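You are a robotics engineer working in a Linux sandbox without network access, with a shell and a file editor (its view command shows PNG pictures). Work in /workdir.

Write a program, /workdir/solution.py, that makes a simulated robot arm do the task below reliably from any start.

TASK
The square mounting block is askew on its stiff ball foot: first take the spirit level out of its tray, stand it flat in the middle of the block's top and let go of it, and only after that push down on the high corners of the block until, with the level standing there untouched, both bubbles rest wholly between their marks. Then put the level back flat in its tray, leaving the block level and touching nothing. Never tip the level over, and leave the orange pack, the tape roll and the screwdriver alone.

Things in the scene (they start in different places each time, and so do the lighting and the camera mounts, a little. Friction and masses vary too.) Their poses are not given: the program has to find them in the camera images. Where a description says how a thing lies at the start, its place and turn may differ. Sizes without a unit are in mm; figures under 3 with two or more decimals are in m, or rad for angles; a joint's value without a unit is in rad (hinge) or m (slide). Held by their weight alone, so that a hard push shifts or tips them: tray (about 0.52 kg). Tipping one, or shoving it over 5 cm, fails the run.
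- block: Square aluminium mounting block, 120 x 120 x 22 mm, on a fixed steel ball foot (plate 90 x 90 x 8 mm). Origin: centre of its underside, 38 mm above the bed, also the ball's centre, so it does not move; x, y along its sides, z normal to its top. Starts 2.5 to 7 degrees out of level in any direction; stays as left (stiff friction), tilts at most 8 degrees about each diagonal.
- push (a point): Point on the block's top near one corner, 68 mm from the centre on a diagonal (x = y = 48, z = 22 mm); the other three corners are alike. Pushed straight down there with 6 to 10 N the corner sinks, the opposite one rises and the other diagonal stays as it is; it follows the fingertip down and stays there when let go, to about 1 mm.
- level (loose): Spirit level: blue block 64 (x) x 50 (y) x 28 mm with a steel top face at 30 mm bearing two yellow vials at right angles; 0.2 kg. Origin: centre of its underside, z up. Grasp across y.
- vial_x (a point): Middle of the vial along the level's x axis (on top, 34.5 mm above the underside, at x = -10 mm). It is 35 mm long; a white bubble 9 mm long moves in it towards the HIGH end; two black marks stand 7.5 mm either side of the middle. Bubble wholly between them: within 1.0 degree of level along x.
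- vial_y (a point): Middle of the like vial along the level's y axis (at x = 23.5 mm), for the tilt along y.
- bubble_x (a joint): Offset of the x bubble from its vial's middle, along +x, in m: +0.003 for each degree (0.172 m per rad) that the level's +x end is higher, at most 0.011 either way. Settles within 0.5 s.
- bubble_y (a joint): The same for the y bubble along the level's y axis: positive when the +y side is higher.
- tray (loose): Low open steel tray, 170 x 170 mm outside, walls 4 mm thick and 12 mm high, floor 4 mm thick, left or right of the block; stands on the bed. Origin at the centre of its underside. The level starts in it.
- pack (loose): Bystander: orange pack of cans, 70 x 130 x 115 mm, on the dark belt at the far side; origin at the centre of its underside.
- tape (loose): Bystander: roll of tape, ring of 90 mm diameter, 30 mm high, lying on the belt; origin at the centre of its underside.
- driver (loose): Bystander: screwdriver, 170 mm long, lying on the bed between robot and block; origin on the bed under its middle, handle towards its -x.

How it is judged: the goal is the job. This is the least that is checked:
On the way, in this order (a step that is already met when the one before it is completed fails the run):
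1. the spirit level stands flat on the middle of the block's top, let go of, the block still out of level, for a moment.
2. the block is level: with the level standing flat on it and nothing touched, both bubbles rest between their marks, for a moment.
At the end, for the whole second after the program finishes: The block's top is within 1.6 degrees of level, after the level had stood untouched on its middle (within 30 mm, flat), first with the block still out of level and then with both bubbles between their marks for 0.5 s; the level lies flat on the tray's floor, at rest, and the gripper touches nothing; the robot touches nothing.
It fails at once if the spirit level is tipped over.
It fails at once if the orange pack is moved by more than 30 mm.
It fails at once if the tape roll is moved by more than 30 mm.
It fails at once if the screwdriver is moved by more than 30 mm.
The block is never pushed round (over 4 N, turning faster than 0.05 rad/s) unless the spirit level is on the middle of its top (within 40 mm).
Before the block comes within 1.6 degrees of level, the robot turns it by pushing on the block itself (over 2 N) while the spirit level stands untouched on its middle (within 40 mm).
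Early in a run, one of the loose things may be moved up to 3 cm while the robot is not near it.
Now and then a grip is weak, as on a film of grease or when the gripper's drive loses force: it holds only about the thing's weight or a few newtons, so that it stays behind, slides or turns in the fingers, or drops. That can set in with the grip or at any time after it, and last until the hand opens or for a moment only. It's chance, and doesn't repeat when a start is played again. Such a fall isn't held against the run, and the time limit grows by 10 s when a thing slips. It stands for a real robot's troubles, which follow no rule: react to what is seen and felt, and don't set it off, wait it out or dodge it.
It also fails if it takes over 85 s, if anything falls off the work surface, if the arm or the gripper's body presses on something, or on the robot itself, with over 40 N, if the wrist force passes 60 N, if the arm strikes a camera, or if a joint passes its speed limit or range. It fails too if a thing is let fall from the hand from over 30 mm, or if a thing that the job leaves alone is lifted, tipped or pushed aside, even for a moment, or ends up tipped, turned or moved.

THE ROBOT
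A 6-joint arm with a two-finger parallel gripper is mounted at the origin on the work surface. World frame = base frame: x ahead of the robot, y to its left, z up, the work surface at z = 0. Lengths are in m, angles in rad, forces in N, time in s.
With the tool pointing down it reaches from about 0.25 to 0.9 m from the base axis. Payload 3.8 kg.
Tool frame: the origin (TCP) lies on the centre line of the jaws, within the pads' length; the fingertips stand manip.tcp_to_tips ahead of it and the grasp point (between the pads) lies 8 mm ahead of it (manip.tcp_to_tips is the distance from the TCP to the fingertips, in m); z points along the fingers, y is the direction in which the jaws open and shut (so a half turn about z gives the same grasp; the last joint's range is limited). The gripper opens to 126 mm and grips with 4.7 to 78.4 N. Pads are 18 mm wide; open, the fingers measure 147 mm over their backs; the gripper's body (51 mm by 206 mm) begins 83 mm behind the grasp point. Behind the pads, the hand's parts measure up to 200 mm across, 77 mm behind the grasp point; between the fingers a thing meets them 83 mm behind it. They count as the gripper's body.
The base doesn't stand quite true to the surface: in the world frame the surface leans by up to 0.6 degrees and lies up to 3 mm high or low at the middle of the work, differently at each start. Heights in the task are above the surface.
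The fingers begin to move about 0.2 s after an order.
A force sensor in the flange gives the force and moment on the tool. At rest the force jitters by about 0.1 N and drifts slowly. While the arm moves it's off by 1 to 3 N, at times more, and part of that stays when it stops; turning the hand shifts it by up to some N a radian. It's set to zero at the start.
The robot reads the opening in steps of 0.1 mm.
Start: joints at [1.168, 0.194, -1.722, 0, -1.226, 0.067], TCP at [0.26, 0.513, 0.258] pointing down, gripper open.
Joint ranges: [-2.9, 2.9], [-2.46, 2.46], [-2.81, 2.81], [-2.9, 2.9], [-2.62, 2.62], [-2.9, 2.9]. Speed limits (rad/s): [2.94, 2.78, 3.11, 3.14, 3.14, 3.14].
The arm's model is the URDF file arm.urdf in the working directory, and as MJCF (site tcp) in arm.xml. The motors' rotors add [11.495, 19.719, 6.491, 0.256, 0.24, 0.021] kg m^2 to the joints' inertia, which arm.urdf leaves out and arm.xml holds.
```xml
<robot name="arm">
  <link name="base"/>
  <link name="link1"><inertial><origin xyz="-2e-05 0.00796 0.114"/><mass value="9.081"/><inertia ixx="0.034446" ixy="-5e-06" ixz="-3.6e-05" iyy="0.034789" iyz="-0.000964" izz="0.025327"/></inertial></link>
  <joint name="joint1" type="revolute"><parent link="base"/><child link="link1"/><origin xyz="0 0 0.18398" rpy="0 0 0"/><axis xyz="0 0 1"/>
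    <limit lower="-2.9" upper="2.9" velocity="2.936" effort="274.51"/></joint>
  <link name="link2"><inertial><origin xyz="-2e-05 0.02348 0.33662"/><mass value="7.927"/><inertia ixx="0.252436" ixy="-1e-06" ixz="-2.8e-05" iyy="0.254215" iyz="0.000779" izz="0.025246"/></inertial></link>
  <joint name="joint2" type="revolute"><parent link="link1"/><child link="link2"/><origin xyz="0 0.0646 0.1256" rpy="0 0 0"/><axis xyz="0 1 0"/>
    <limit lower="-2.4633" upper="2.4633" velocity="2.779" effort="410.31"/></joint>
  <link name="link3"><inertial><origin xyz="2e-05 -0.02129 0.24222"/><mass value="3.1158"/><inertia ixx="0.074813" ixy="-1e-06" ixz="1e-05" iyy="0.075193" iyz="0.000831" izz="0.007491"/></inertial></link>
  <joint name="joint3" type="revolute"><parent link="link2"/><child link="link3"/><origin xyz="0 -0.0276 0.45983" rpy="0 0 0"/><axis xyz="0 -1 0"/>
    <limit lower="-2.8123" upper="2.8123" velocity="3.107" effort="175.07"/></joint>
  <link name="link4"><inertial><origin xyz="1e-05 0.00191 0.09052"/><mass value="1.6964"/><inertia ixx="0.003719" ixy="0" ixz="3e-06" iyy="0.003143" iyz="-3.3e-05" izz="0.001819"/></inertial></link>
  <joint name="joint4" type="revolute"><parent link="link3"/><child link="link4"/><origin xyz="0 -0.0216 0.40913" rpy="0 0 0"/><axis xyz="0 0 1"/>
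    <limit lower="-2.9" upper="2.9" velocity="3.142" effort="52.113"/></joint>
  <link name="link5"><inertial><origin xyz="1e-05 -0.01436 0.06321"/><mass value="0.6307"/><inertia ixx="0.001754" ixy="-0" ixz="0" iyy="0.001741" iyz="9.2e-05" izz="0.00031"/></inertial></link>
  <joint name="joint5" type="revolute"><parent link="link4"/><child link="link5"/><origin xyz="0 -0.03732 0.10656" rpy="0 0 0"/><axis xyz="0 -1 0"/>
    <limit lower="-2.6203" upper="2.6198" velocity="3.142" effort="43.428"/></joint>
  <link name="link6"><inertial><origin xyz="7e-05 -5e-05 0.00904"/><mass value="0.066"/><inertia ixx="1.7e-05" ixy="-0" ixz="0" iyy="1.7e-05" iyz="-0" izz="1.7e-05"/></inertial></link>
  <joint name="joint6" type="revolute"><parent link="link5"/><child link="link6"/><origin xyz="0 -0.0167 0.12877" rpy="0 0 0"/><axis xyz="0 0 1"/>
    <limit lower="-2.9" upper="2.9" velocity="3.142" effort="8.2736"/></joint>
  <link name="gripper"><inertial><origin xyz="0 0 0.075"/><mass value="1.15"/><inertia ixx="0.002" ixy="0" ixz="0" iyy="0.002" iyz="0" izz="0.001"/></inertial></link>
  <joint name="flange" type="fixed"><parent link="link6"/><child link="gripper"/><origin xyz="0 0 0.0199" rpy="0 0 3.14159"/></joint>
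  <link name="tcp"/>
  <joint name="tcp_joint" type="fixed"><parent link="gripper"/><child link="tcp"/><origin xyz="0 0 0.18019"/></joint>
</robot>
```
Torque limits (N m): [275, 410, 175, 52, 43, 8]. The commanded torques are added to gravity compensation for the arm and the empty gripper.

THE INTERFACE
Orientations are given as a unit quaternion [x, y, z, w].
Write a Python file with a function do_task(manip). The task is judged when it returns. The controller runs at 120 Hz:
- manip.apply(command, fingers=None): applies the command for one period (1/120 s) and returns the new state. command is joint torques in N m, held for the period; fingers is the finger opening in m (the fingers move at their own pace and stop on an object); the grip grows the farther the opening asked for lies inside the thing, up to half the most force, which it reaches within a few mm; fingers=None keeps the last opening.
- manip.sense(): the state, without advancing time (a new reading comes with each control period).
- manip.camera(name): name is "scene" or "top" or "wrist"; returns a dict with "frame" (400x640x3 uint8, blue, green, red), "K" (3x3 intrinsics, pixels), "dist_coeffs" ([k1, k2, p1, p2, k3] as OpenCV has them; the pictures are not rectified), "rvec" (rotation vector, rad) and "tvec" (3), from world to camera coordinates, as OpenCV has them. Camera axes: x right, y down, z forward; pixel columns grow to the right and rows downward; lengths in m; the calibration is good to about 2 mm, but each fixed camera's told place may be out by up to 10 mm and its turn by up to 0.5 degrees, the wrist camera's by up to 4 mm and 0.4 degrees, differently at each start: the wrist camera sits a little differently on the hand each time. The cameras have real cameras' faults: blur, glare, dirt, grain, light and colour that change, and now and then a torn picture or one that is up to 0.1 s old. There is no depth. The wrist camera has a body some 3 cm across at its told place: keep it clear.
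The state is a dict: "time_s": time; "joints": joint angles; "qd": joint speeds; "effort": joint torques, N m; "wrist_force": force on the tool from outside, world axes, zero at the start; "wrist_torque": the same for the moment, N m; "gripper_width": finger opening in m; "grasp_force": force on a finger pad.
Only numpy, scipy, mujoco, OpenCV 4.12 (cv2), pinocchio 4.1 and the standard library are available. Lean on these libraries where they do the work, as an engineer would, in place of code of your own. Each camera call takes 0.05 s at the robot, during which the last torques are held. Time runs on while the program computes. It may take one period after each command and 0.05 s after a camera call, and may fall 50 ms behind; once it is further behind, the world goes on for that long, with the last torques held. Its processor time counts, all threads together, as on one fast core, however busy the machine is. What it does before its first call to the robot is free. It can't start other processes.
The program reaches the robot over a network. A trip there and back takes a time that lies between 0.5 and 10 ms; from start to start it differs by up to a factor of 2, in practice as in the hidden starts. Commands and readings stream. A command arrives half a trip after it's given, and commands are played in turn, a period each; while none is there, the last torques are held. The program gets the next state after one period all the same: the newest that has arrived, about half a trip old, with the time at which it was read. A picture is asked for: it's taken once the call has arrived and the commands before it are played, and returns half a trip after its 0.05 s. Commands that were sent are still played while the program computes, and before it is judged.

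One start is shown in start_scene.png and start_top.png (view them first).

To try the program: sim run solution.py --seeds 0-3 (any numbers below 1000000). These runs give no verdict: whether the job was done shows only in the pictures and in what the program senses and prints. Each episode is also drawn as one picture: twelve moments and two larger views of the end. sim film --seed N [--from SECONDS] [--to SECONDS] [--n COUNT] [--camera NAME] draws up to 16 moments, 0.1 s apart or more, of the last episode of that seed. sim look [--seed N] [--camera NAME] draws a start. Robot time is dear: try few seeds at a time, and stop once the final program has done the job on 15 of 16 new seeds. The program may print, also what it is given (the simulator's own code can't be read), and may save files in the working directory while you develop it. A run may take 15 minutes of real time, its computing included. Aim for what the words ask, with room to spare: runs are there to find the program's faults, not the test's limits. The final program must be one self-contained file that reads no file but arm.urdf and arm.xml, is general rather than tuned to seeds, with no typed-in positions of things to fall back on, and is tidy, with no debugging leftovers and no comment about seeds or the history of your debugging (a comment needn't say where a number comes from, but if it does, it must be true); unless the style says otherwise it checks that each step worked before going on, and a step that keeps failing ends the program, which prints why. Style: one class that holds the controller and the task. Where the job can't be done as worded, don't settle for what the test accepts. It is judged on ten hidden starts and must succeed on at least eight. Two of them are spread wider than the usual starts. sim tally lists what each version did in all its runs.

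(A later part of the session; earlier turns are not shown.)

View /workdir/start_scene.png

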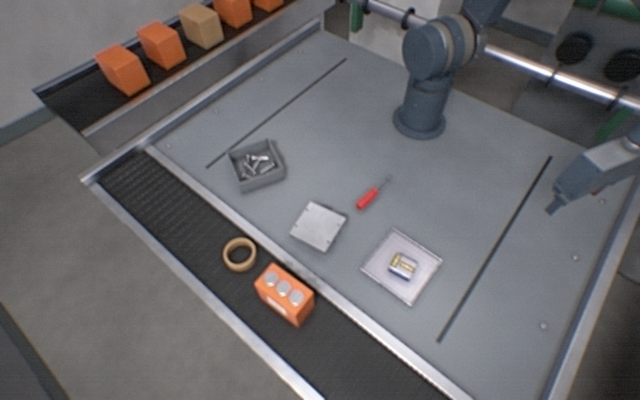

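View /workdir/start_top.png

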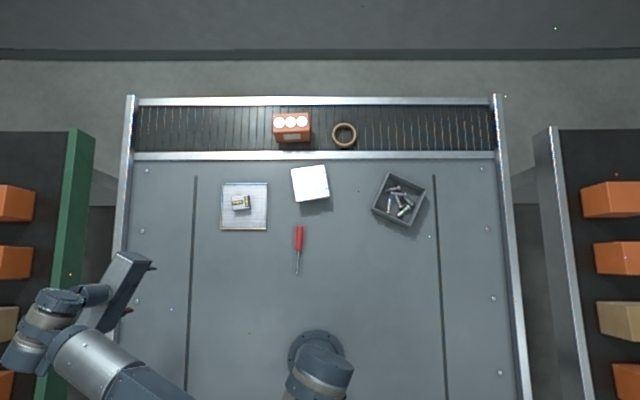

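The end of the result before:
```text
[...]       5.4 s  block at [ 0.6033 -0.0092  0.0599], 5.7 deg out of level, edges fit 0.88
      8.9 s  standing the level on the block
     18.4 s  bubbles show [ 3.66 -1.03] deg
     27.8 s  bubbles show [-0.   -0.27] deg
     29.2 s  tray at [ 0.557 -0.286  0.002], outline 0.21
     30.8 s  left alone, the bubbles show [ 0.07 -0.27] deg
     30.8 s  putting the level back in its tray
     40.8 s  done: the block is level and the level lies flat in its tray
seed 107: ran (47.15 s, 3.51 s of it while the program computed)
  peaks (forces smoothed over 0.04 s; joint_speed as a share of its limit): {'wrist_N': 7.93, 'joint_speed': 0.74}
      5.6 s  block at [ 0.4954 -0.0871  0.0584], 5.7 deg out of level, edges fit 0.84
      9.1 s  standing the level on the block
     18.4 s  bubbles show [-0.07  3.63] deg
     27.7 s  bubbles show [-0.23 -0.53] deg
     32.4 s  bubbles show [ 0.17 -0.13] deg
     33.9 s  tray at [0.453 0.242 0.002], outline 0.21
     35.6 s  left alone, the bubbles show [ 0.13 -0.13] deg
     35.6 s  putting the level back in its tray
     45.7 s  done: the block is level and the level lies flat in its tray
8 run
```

```bash
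cd /workdir; sim run solution.py --seeds 108-115 | grep -v -e printed -e drawn -e pushing; sim tally solution.py; ls pics | grep '_1[01][0-9].png'
python3 - <<'E'
import cv2,glob,numpy as np
ims=[]
for s in range(100,116):
    im=cv2.imread(glob.glob(f'/workdir/pics/film_*_{s}.png')[-1])[675:]
    im=np.hstack([im[:340,110:490],im[120:460,760:1080]]); cv2.putText(im,str(s),(5,25),0,.8,(0,0,255),2); ims.append(cv2.resize(im,None,fx=.66,fy=.66,interpolation=cv2.INTER_AREA))
cv2.imwrite('/workdir/m.png',np.vstack([np.hstack(ims[i:i+4]) for i in range(0,16,4)]))
E
```

View /workdir/m.png

```text
seed 108: ran (42.52 s, 3.1 s of it while the program computed)
  peaks (forces smoothed over 0.04 s; joint_speed as a share of its limit): {'wrist_N': 6.89, 'joint_speed': 0.74}
      6.0 s  block at [ 0.5298 -0.0226  0.0592], 4.9 deg out of level, edges fit 0.90
      9.7 s  standing the level on the block
     19.1 s  bubbles show [-0.55  3.63] deg
     27.9 s  bubbles show [-0.1  -0.03] deg
     29.4 s  tray at [0.465 0.291 0.004], outline 0.22
     31.1 s  left alone, the bubbles show [-0.07 -0.03] deg
     31.1 s  putting the level back in its tray
     41.0 s  done: the block is level and the level lies flat in its tray
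seed 109: ran (46.47 s, 3.4 s of it while the program computed)
  peaks (forces smoothed over 0.04 s; joint_speed as a share of its limit): {'wrist_N': 7.66, 'joint_speed': 0.74}
      6.1 s  block at [ 0.5127 -0.082   0.061 ], 4.1 deg out of level, edges fit 0.81
      9.1 s  standing the level on the block
     18.4 s  bubbles show [-0.77 -3.63] deg
     27.1 s  bubbles show [-0.2  -0.53] deg
     31.9 s  bubbles show [ 0.13 -0.2 ] deg
     33.5 s  tray at [ 0.56  -0.41   0.008], outline 0.22
     35.1 s  left alone, the bubbles show [ 0.1 -0.2] deg
     35.1 s  putting the level back in its tray
     45.0 s  done: the block is level and the level lies flat in its tray
seed 110: ran (42.03 s, 3.16 s of it while the program computed)
  peaks (forces smoothed over 0.04 s; joint_speed as a share of its limit): {'wrist_N': 7.81, 'joint_speed': 0.74}
      5.5 s  block at [ 0.5605 -0.0198  0.0605], 4.6 deg out of level, edges fit 0.78
      9.0 s  standing the level on the block
     18.5 s  bubbles show [0.23 3.56] deg
     27.4 s  bubbles show [ 0.27 -0.13] deg
     29.0 s  tray at [ 0.499 -0.319  0.003], outline 0.21
     30.7 s  left alone, the bubbles show [ 0.3  -0.13] deg
     30.7 s  putting the level back in its tray
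     40.5 s  done: the block is level and the level lies flat in its tray
seed 111: ran (47.18 s, 3.83 s of it while the program computed)
  peaks (forces smoothed over 0.04 s; joint_speed as a share of its limit): {'wrist_N': 6.73, 'joint_speed': 0.74}
      5.6 s  block at [ 0.4407 -0.1227  0.0607], 5.9 deg out of level, edges fit 0.81
      9.2 s  standing the level on the block
     18.5 s  bubbles show [0.63 3.6 ] deg
     27.8 s  bubbles show [ 0.07 -0.43] deg
     32.0 s  bubbles show [-0.1  -0.23] deg
     33.6 s  tray at [0.493 0.235 0.005], outline 0.22
     35.3 s  left alone, the bubbles show [-0.1  -0.23] deg
     35.3 s  putting the level back in its tray
     45.7 s  done: the block is level and the level lies flat in its tray
seed 112: ran (48.68 s, 4.42 s of it while the program computed)
  peaks (forces smoothed over 0.04 s; joint_speed as a share of its limit): {'wrist_N': 6.74, 'joint_speed': 0.74}
      5.2 s  block at [0.4793 0.1409 0.0579], 3.3 deg out of level, edges fit 0.86
      7.9 s  standing the level on the block
     12.2 s  the level fell from the fingers
     14.3 s  standing the level on the block
     23.4 s  bubbles show [ 1.9 -1.9] deg
     29.2 s  bubbles show [-0.12  0.13] deg
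     30.6 s  tray at [0.544 0.404 0.004], outline 0.21
     32.3 s  left alone, the bubbles show [-0.1   0.13] deg
     32.3 s  putting the level back in its tray
     35.1 s  the level slipped as it was lifted
     37.2 s  putting the level back in its tray
     47.2 s  done: the block is level and the level lies flat in its tray
seed 113: ran (47.79 s, 3.67 s of it while the program computed)
  peaks (forces smoothed over 0.04 s; joint_speed as a share of its limit): {'wrist_N': 8.7, 'joint_speed': 0.74}
      5.4 s  block at [ 0.4638 -0.1253  0.0604], 5.9 deg out of level, edges fit 0.99
      9.7 s  standing the level on the block
     19.1 s  bubbles show [-3.43  0.73] deg
     28.3 s  bubbles show [0.53 0.23] deg
     33.1 s  bubbles show [ 0.02 -0.28] deg
     34.6 s  tray at [ 0.502 -0.375  0.004], outline 0.21
     36.2 s  left alone, the bubbles show [ 0.03 -0.3 ] deg
     36.2 s  putting the level back in its tray
     46.3 s  done: the block is level and the level lies flat in its tray
seed 114: ran (42.19 s, 3.4 s of it while the program computed)
  peaks (forces smoothed over 0.04 s; joint_speed as a share of its limit): {'wrist_N': 8.24, 'joint_speed': 0.75}
      5.5 s  block at [ 0.5764 -0.1494  0.0579], 3.9 deg out of level, edges fit 0.83
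      9.2 s  standing the level on the block
     18.6 s  bubbles show [3.66 1.9 ] deg
     27.3 s  bubbles show [-0.    0.13] deg
     28.9 s  tray at [ 0.498 -0.442  0.003], outline 0.21
     30.6 s  left alone, the bubbles show [-0.03  0.1 ] deg
     30.6 s  putting the level back in its tray
     40.7 s  done: the block is level and the level lies flat in its tray
seed 115: ran (42.13 s, 3.31 s of it while the program computed)
  peaks (forces smoothed over 0.04 s; joint_speed as a share of its limit): {'wrist_N': 8.0, 'joint_speed': 0.74}
      5.8 s  block at [0.5512 0.0565 0.0567], 4.4 deg out of level, edges fit 0.84
      9.0 s  standing the level on the block
     18.1 s  bubbles show [-0.47  3.63] deg
     27.0 s  bubbles show [-0.2  -0.23] deg
     28.5 s  tray at [0.524 0.353 0.001], outline 0.22
     30.1 s  left alone, the bubbles show [-0.2  -0.23] deg
     30.1 s  putting the level back in its tray
     40.6 s  done: the block is level and the level lies flat in its tray
8 run
versions 1-1: 1 runs
version 2, probe1.py: 2 runs, on seeds 0-1; peak wrist force 2 N, highest fall 0 mm, largest shift of a thing to be left alone 0 mm
version 3, probe1s.py: 14 runs, on seeds 2-15; peak wrist force 0 N, highest fall 0 mm, largest shift of a thing to be left alone 0 mm
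version 4, probe2.py: 4 runs, on seeds 0,2,6,8; peak wrist force 2 N, highest fall 0 mm, largest shift of a thing to be left alone 0 mm
version 5, probe3.py: 1 runs, on seeds 2; peak wrist force 2 N, highest fall 0 mm, largest shift of a thing to be left alone 0 mm
version 6, dev.py: 1 runs, on seeds 0; peak wrist force 7 N, highest fall 0 mm, largest shift of a thing to be left alone 0 mm
version 7, dev.py: 4 runs, on seeds 0-3; peak wrist force 8 N, highest fall 0 mm, largest shift of a thing to be left alone 0 mm
version 8, dev.py: 6 runs, on seeds 4-9; peak wrist force 8 N, highest fall 0 mm, largest shift of a thing to be left alone 0 mm
version 9, devinj.py: 2 runs, on seeds 1,4; peak wrist force 0 N, highest fall 0 mm, largest shift of a thing to be left alone 0 mm
version 10, devinj.py: 4 runs, on seeds 1,4-6; peak wrist force 22 N, highest fall 62 mm, largest shift of a thing to be left alone 0 mm
version 11, devinj.py: 2 runs, on seeds 5,9; peak wrist force 10 N, highest fall 25 mm, largest shift of a thing to be left alone 0 mm
version 12, devinj.py: 1 runs, on seeds 5; peak wrist force 8 N, highest fall 60 mm, largest shift of a thing to be left alone 0 mm
version 13, solution.py as it stands: 16 runs, on seeds 100-115; peak wrist force 9 N, highest fall 53 mm, largest shift of a thing to be left alone 0 mm
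film_50_100.png
film_50_101.png
film_50_102.png
film_50_103.png
film_50_104.png
film_50_105.png
film_50_106.png
film_50_107.png
film_58_108.png
film_58_109.png
film_58_110.png
film_58_111.png
film_58_112.png
film_58_113.png
film_58_114.png
film_58_115.png
Traceback (most recent call last):
  File "<stdin>", line 5, in <module>
ValueError: all the input array dimensions except for the concatenation axis must match exactly, but along dimension 0, the array at index 0 has size 340 and the array at index 1 has size 330
```

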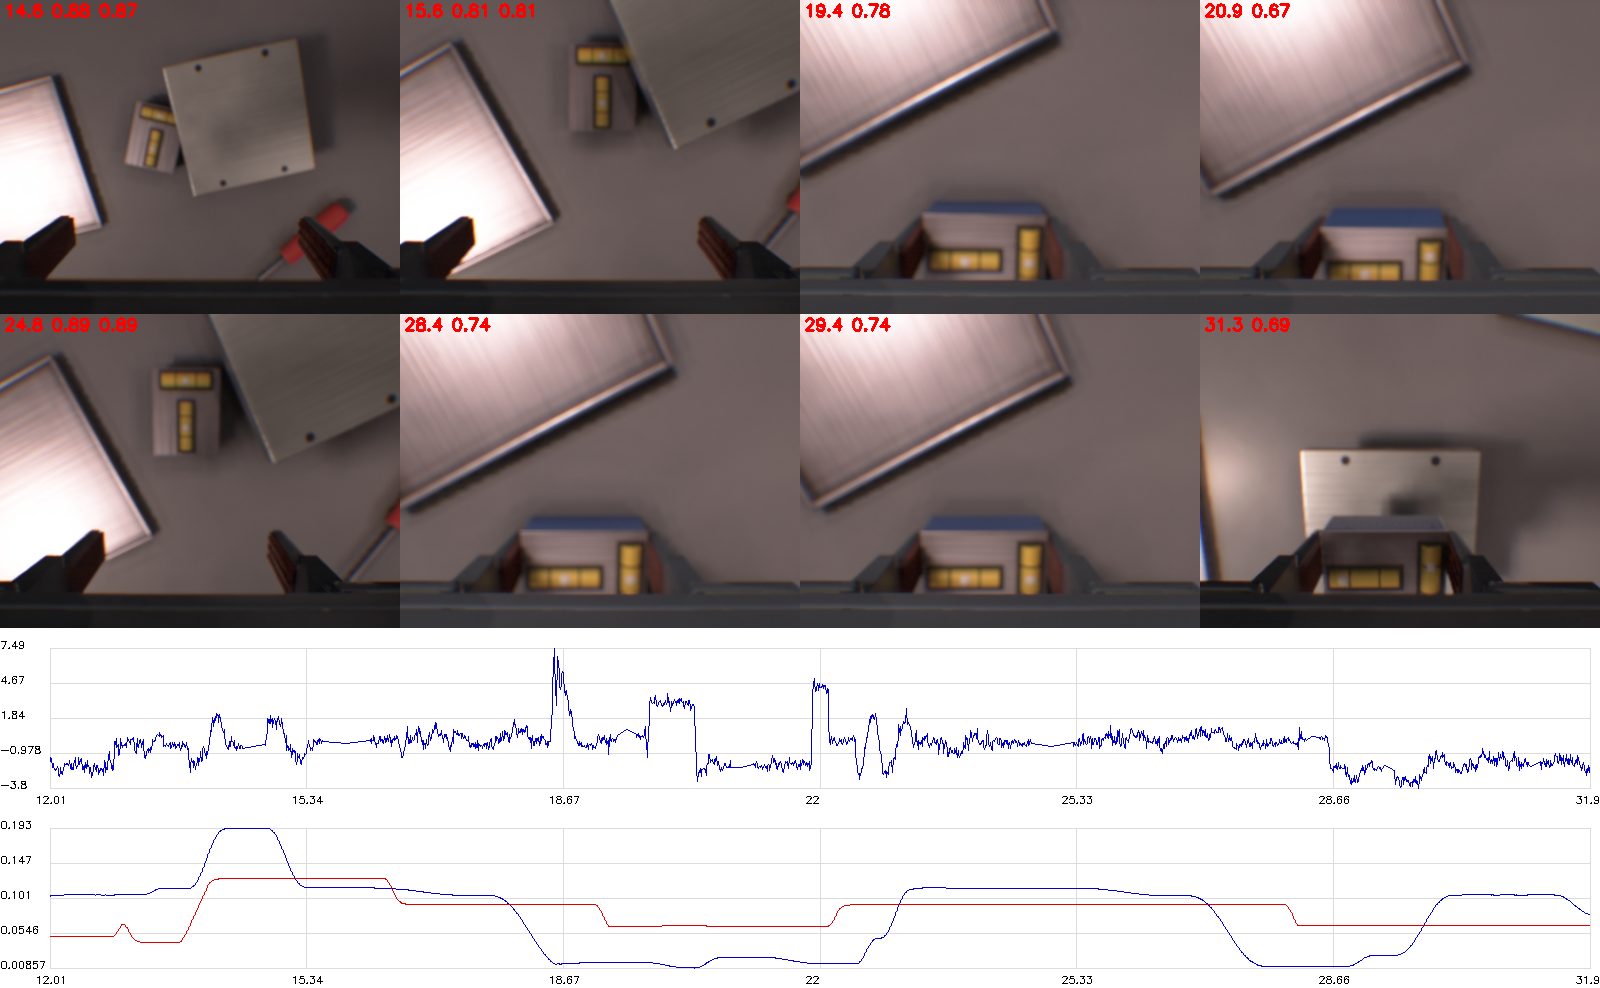

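```bash
cd /workdir; python3 - <<'E'
import cv2,glob,numpy as np
ims=[]
for s in range(100,116):
    im=cv2.imread(glob.glob(f'/workdir/pics/film_*_{s}.png')[-1])[675:]
    im=np.hstack([im[:330,110:490],im[120:450,740:1080]]); cv2.putText(im,str(s),(5,25),0,.8,(0,0,255),2); ims.append(cv2.resize(im,None,fx=.62,fy=.62,interpolation=cv2.INTER_AREA))
cv2.imwrite('/workdir/ends.png',np.vstack([np.hstack(ims[i:i+4]) for i in range(0,16,4)]))
E
a=$(sim film --seed 112 --from 10.4 --to 12.6 --n 12 --camera wrist | grep -o '/workdir.*png'); cp $a f112.png
a=$(sim film --seed 101 --from 16 --to 31 --n 16 --camera wrist | grep -o '/workdir.*png'); cp $a f101.png
```

View /workdir/ends.png

View /workdir/f112.png

View /workdir/f101.png

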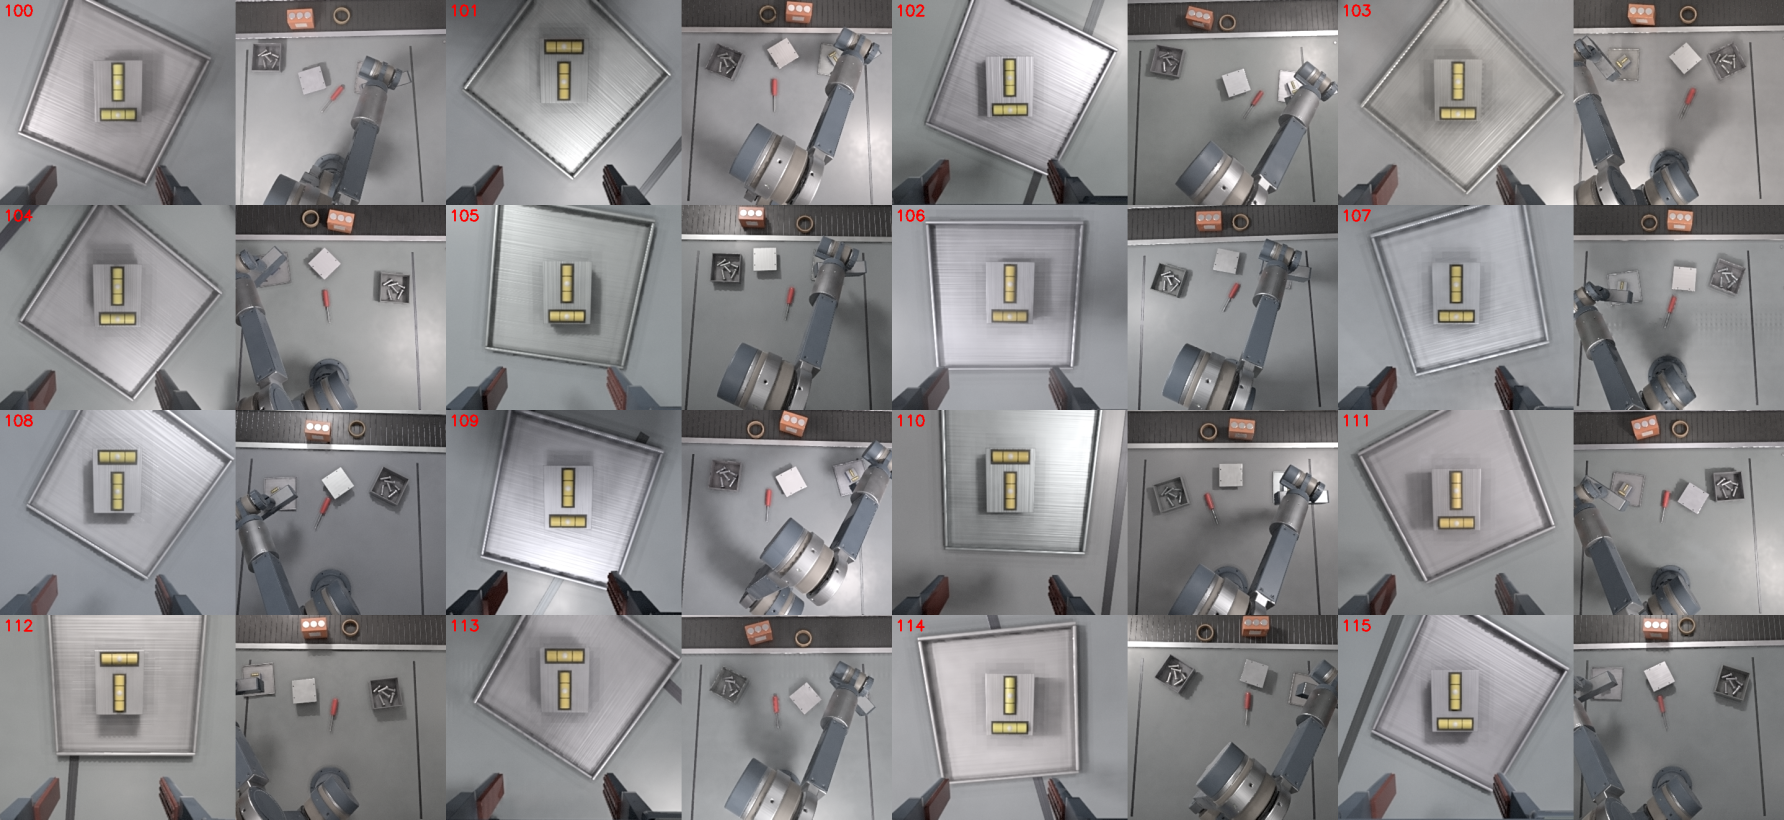

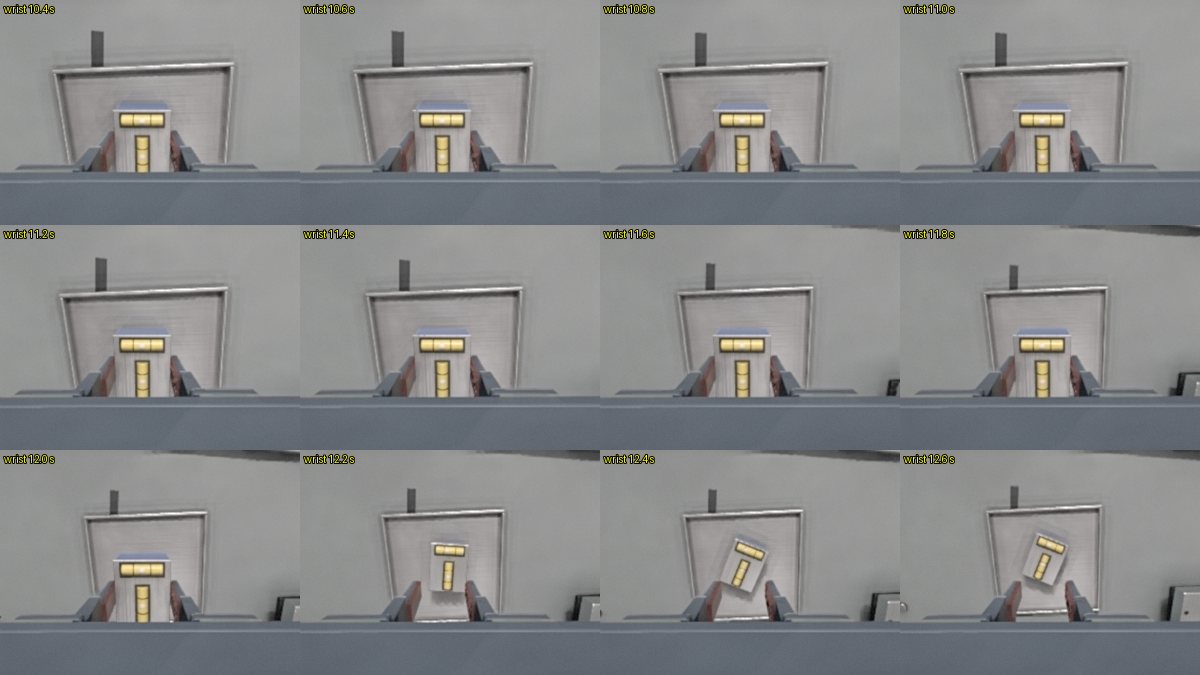

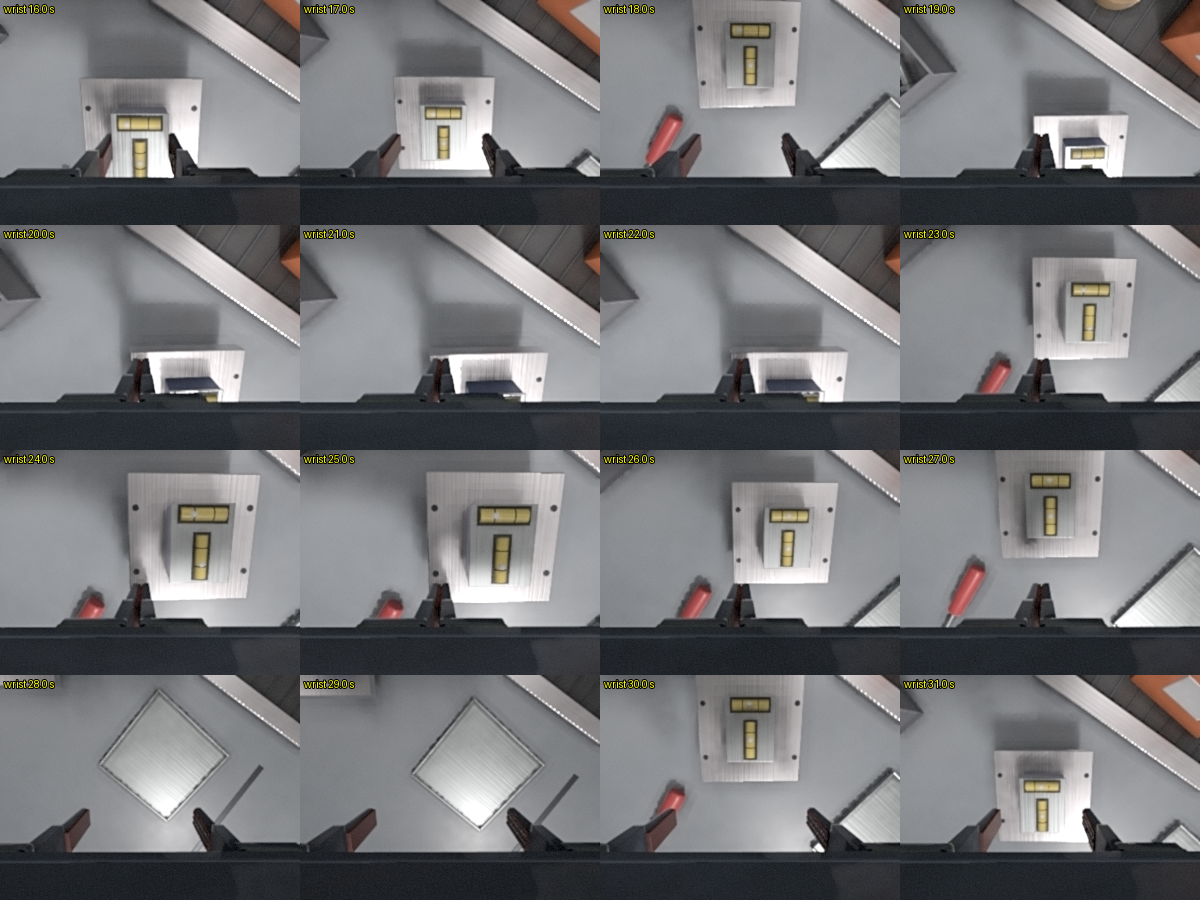

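```bash
cd /workdir; mkdir -p scratch && mv probe*.py dev*.py t*.py v.py vis.py co*.py ls.py plot.py show.py fr.py hook.txt inj.txt m.png ends.png f1*.png d scratch/; rm -rf __pycache__; grep -n -i -E 'seed|pickle|open\(|debug' solution.py; sim tally solution.py | tail -1; ls
```

```text
version 13, solution.py as it stands: 16 runs, on seeds 100-115; peak wrist force 9 N, highest fall 53 mm, largest shift of a thing to be left alone 0 mm
arm.urdf
arm.xml
m2.png
pics
scratch
solution.py
start_scene.png
start_top.png
```

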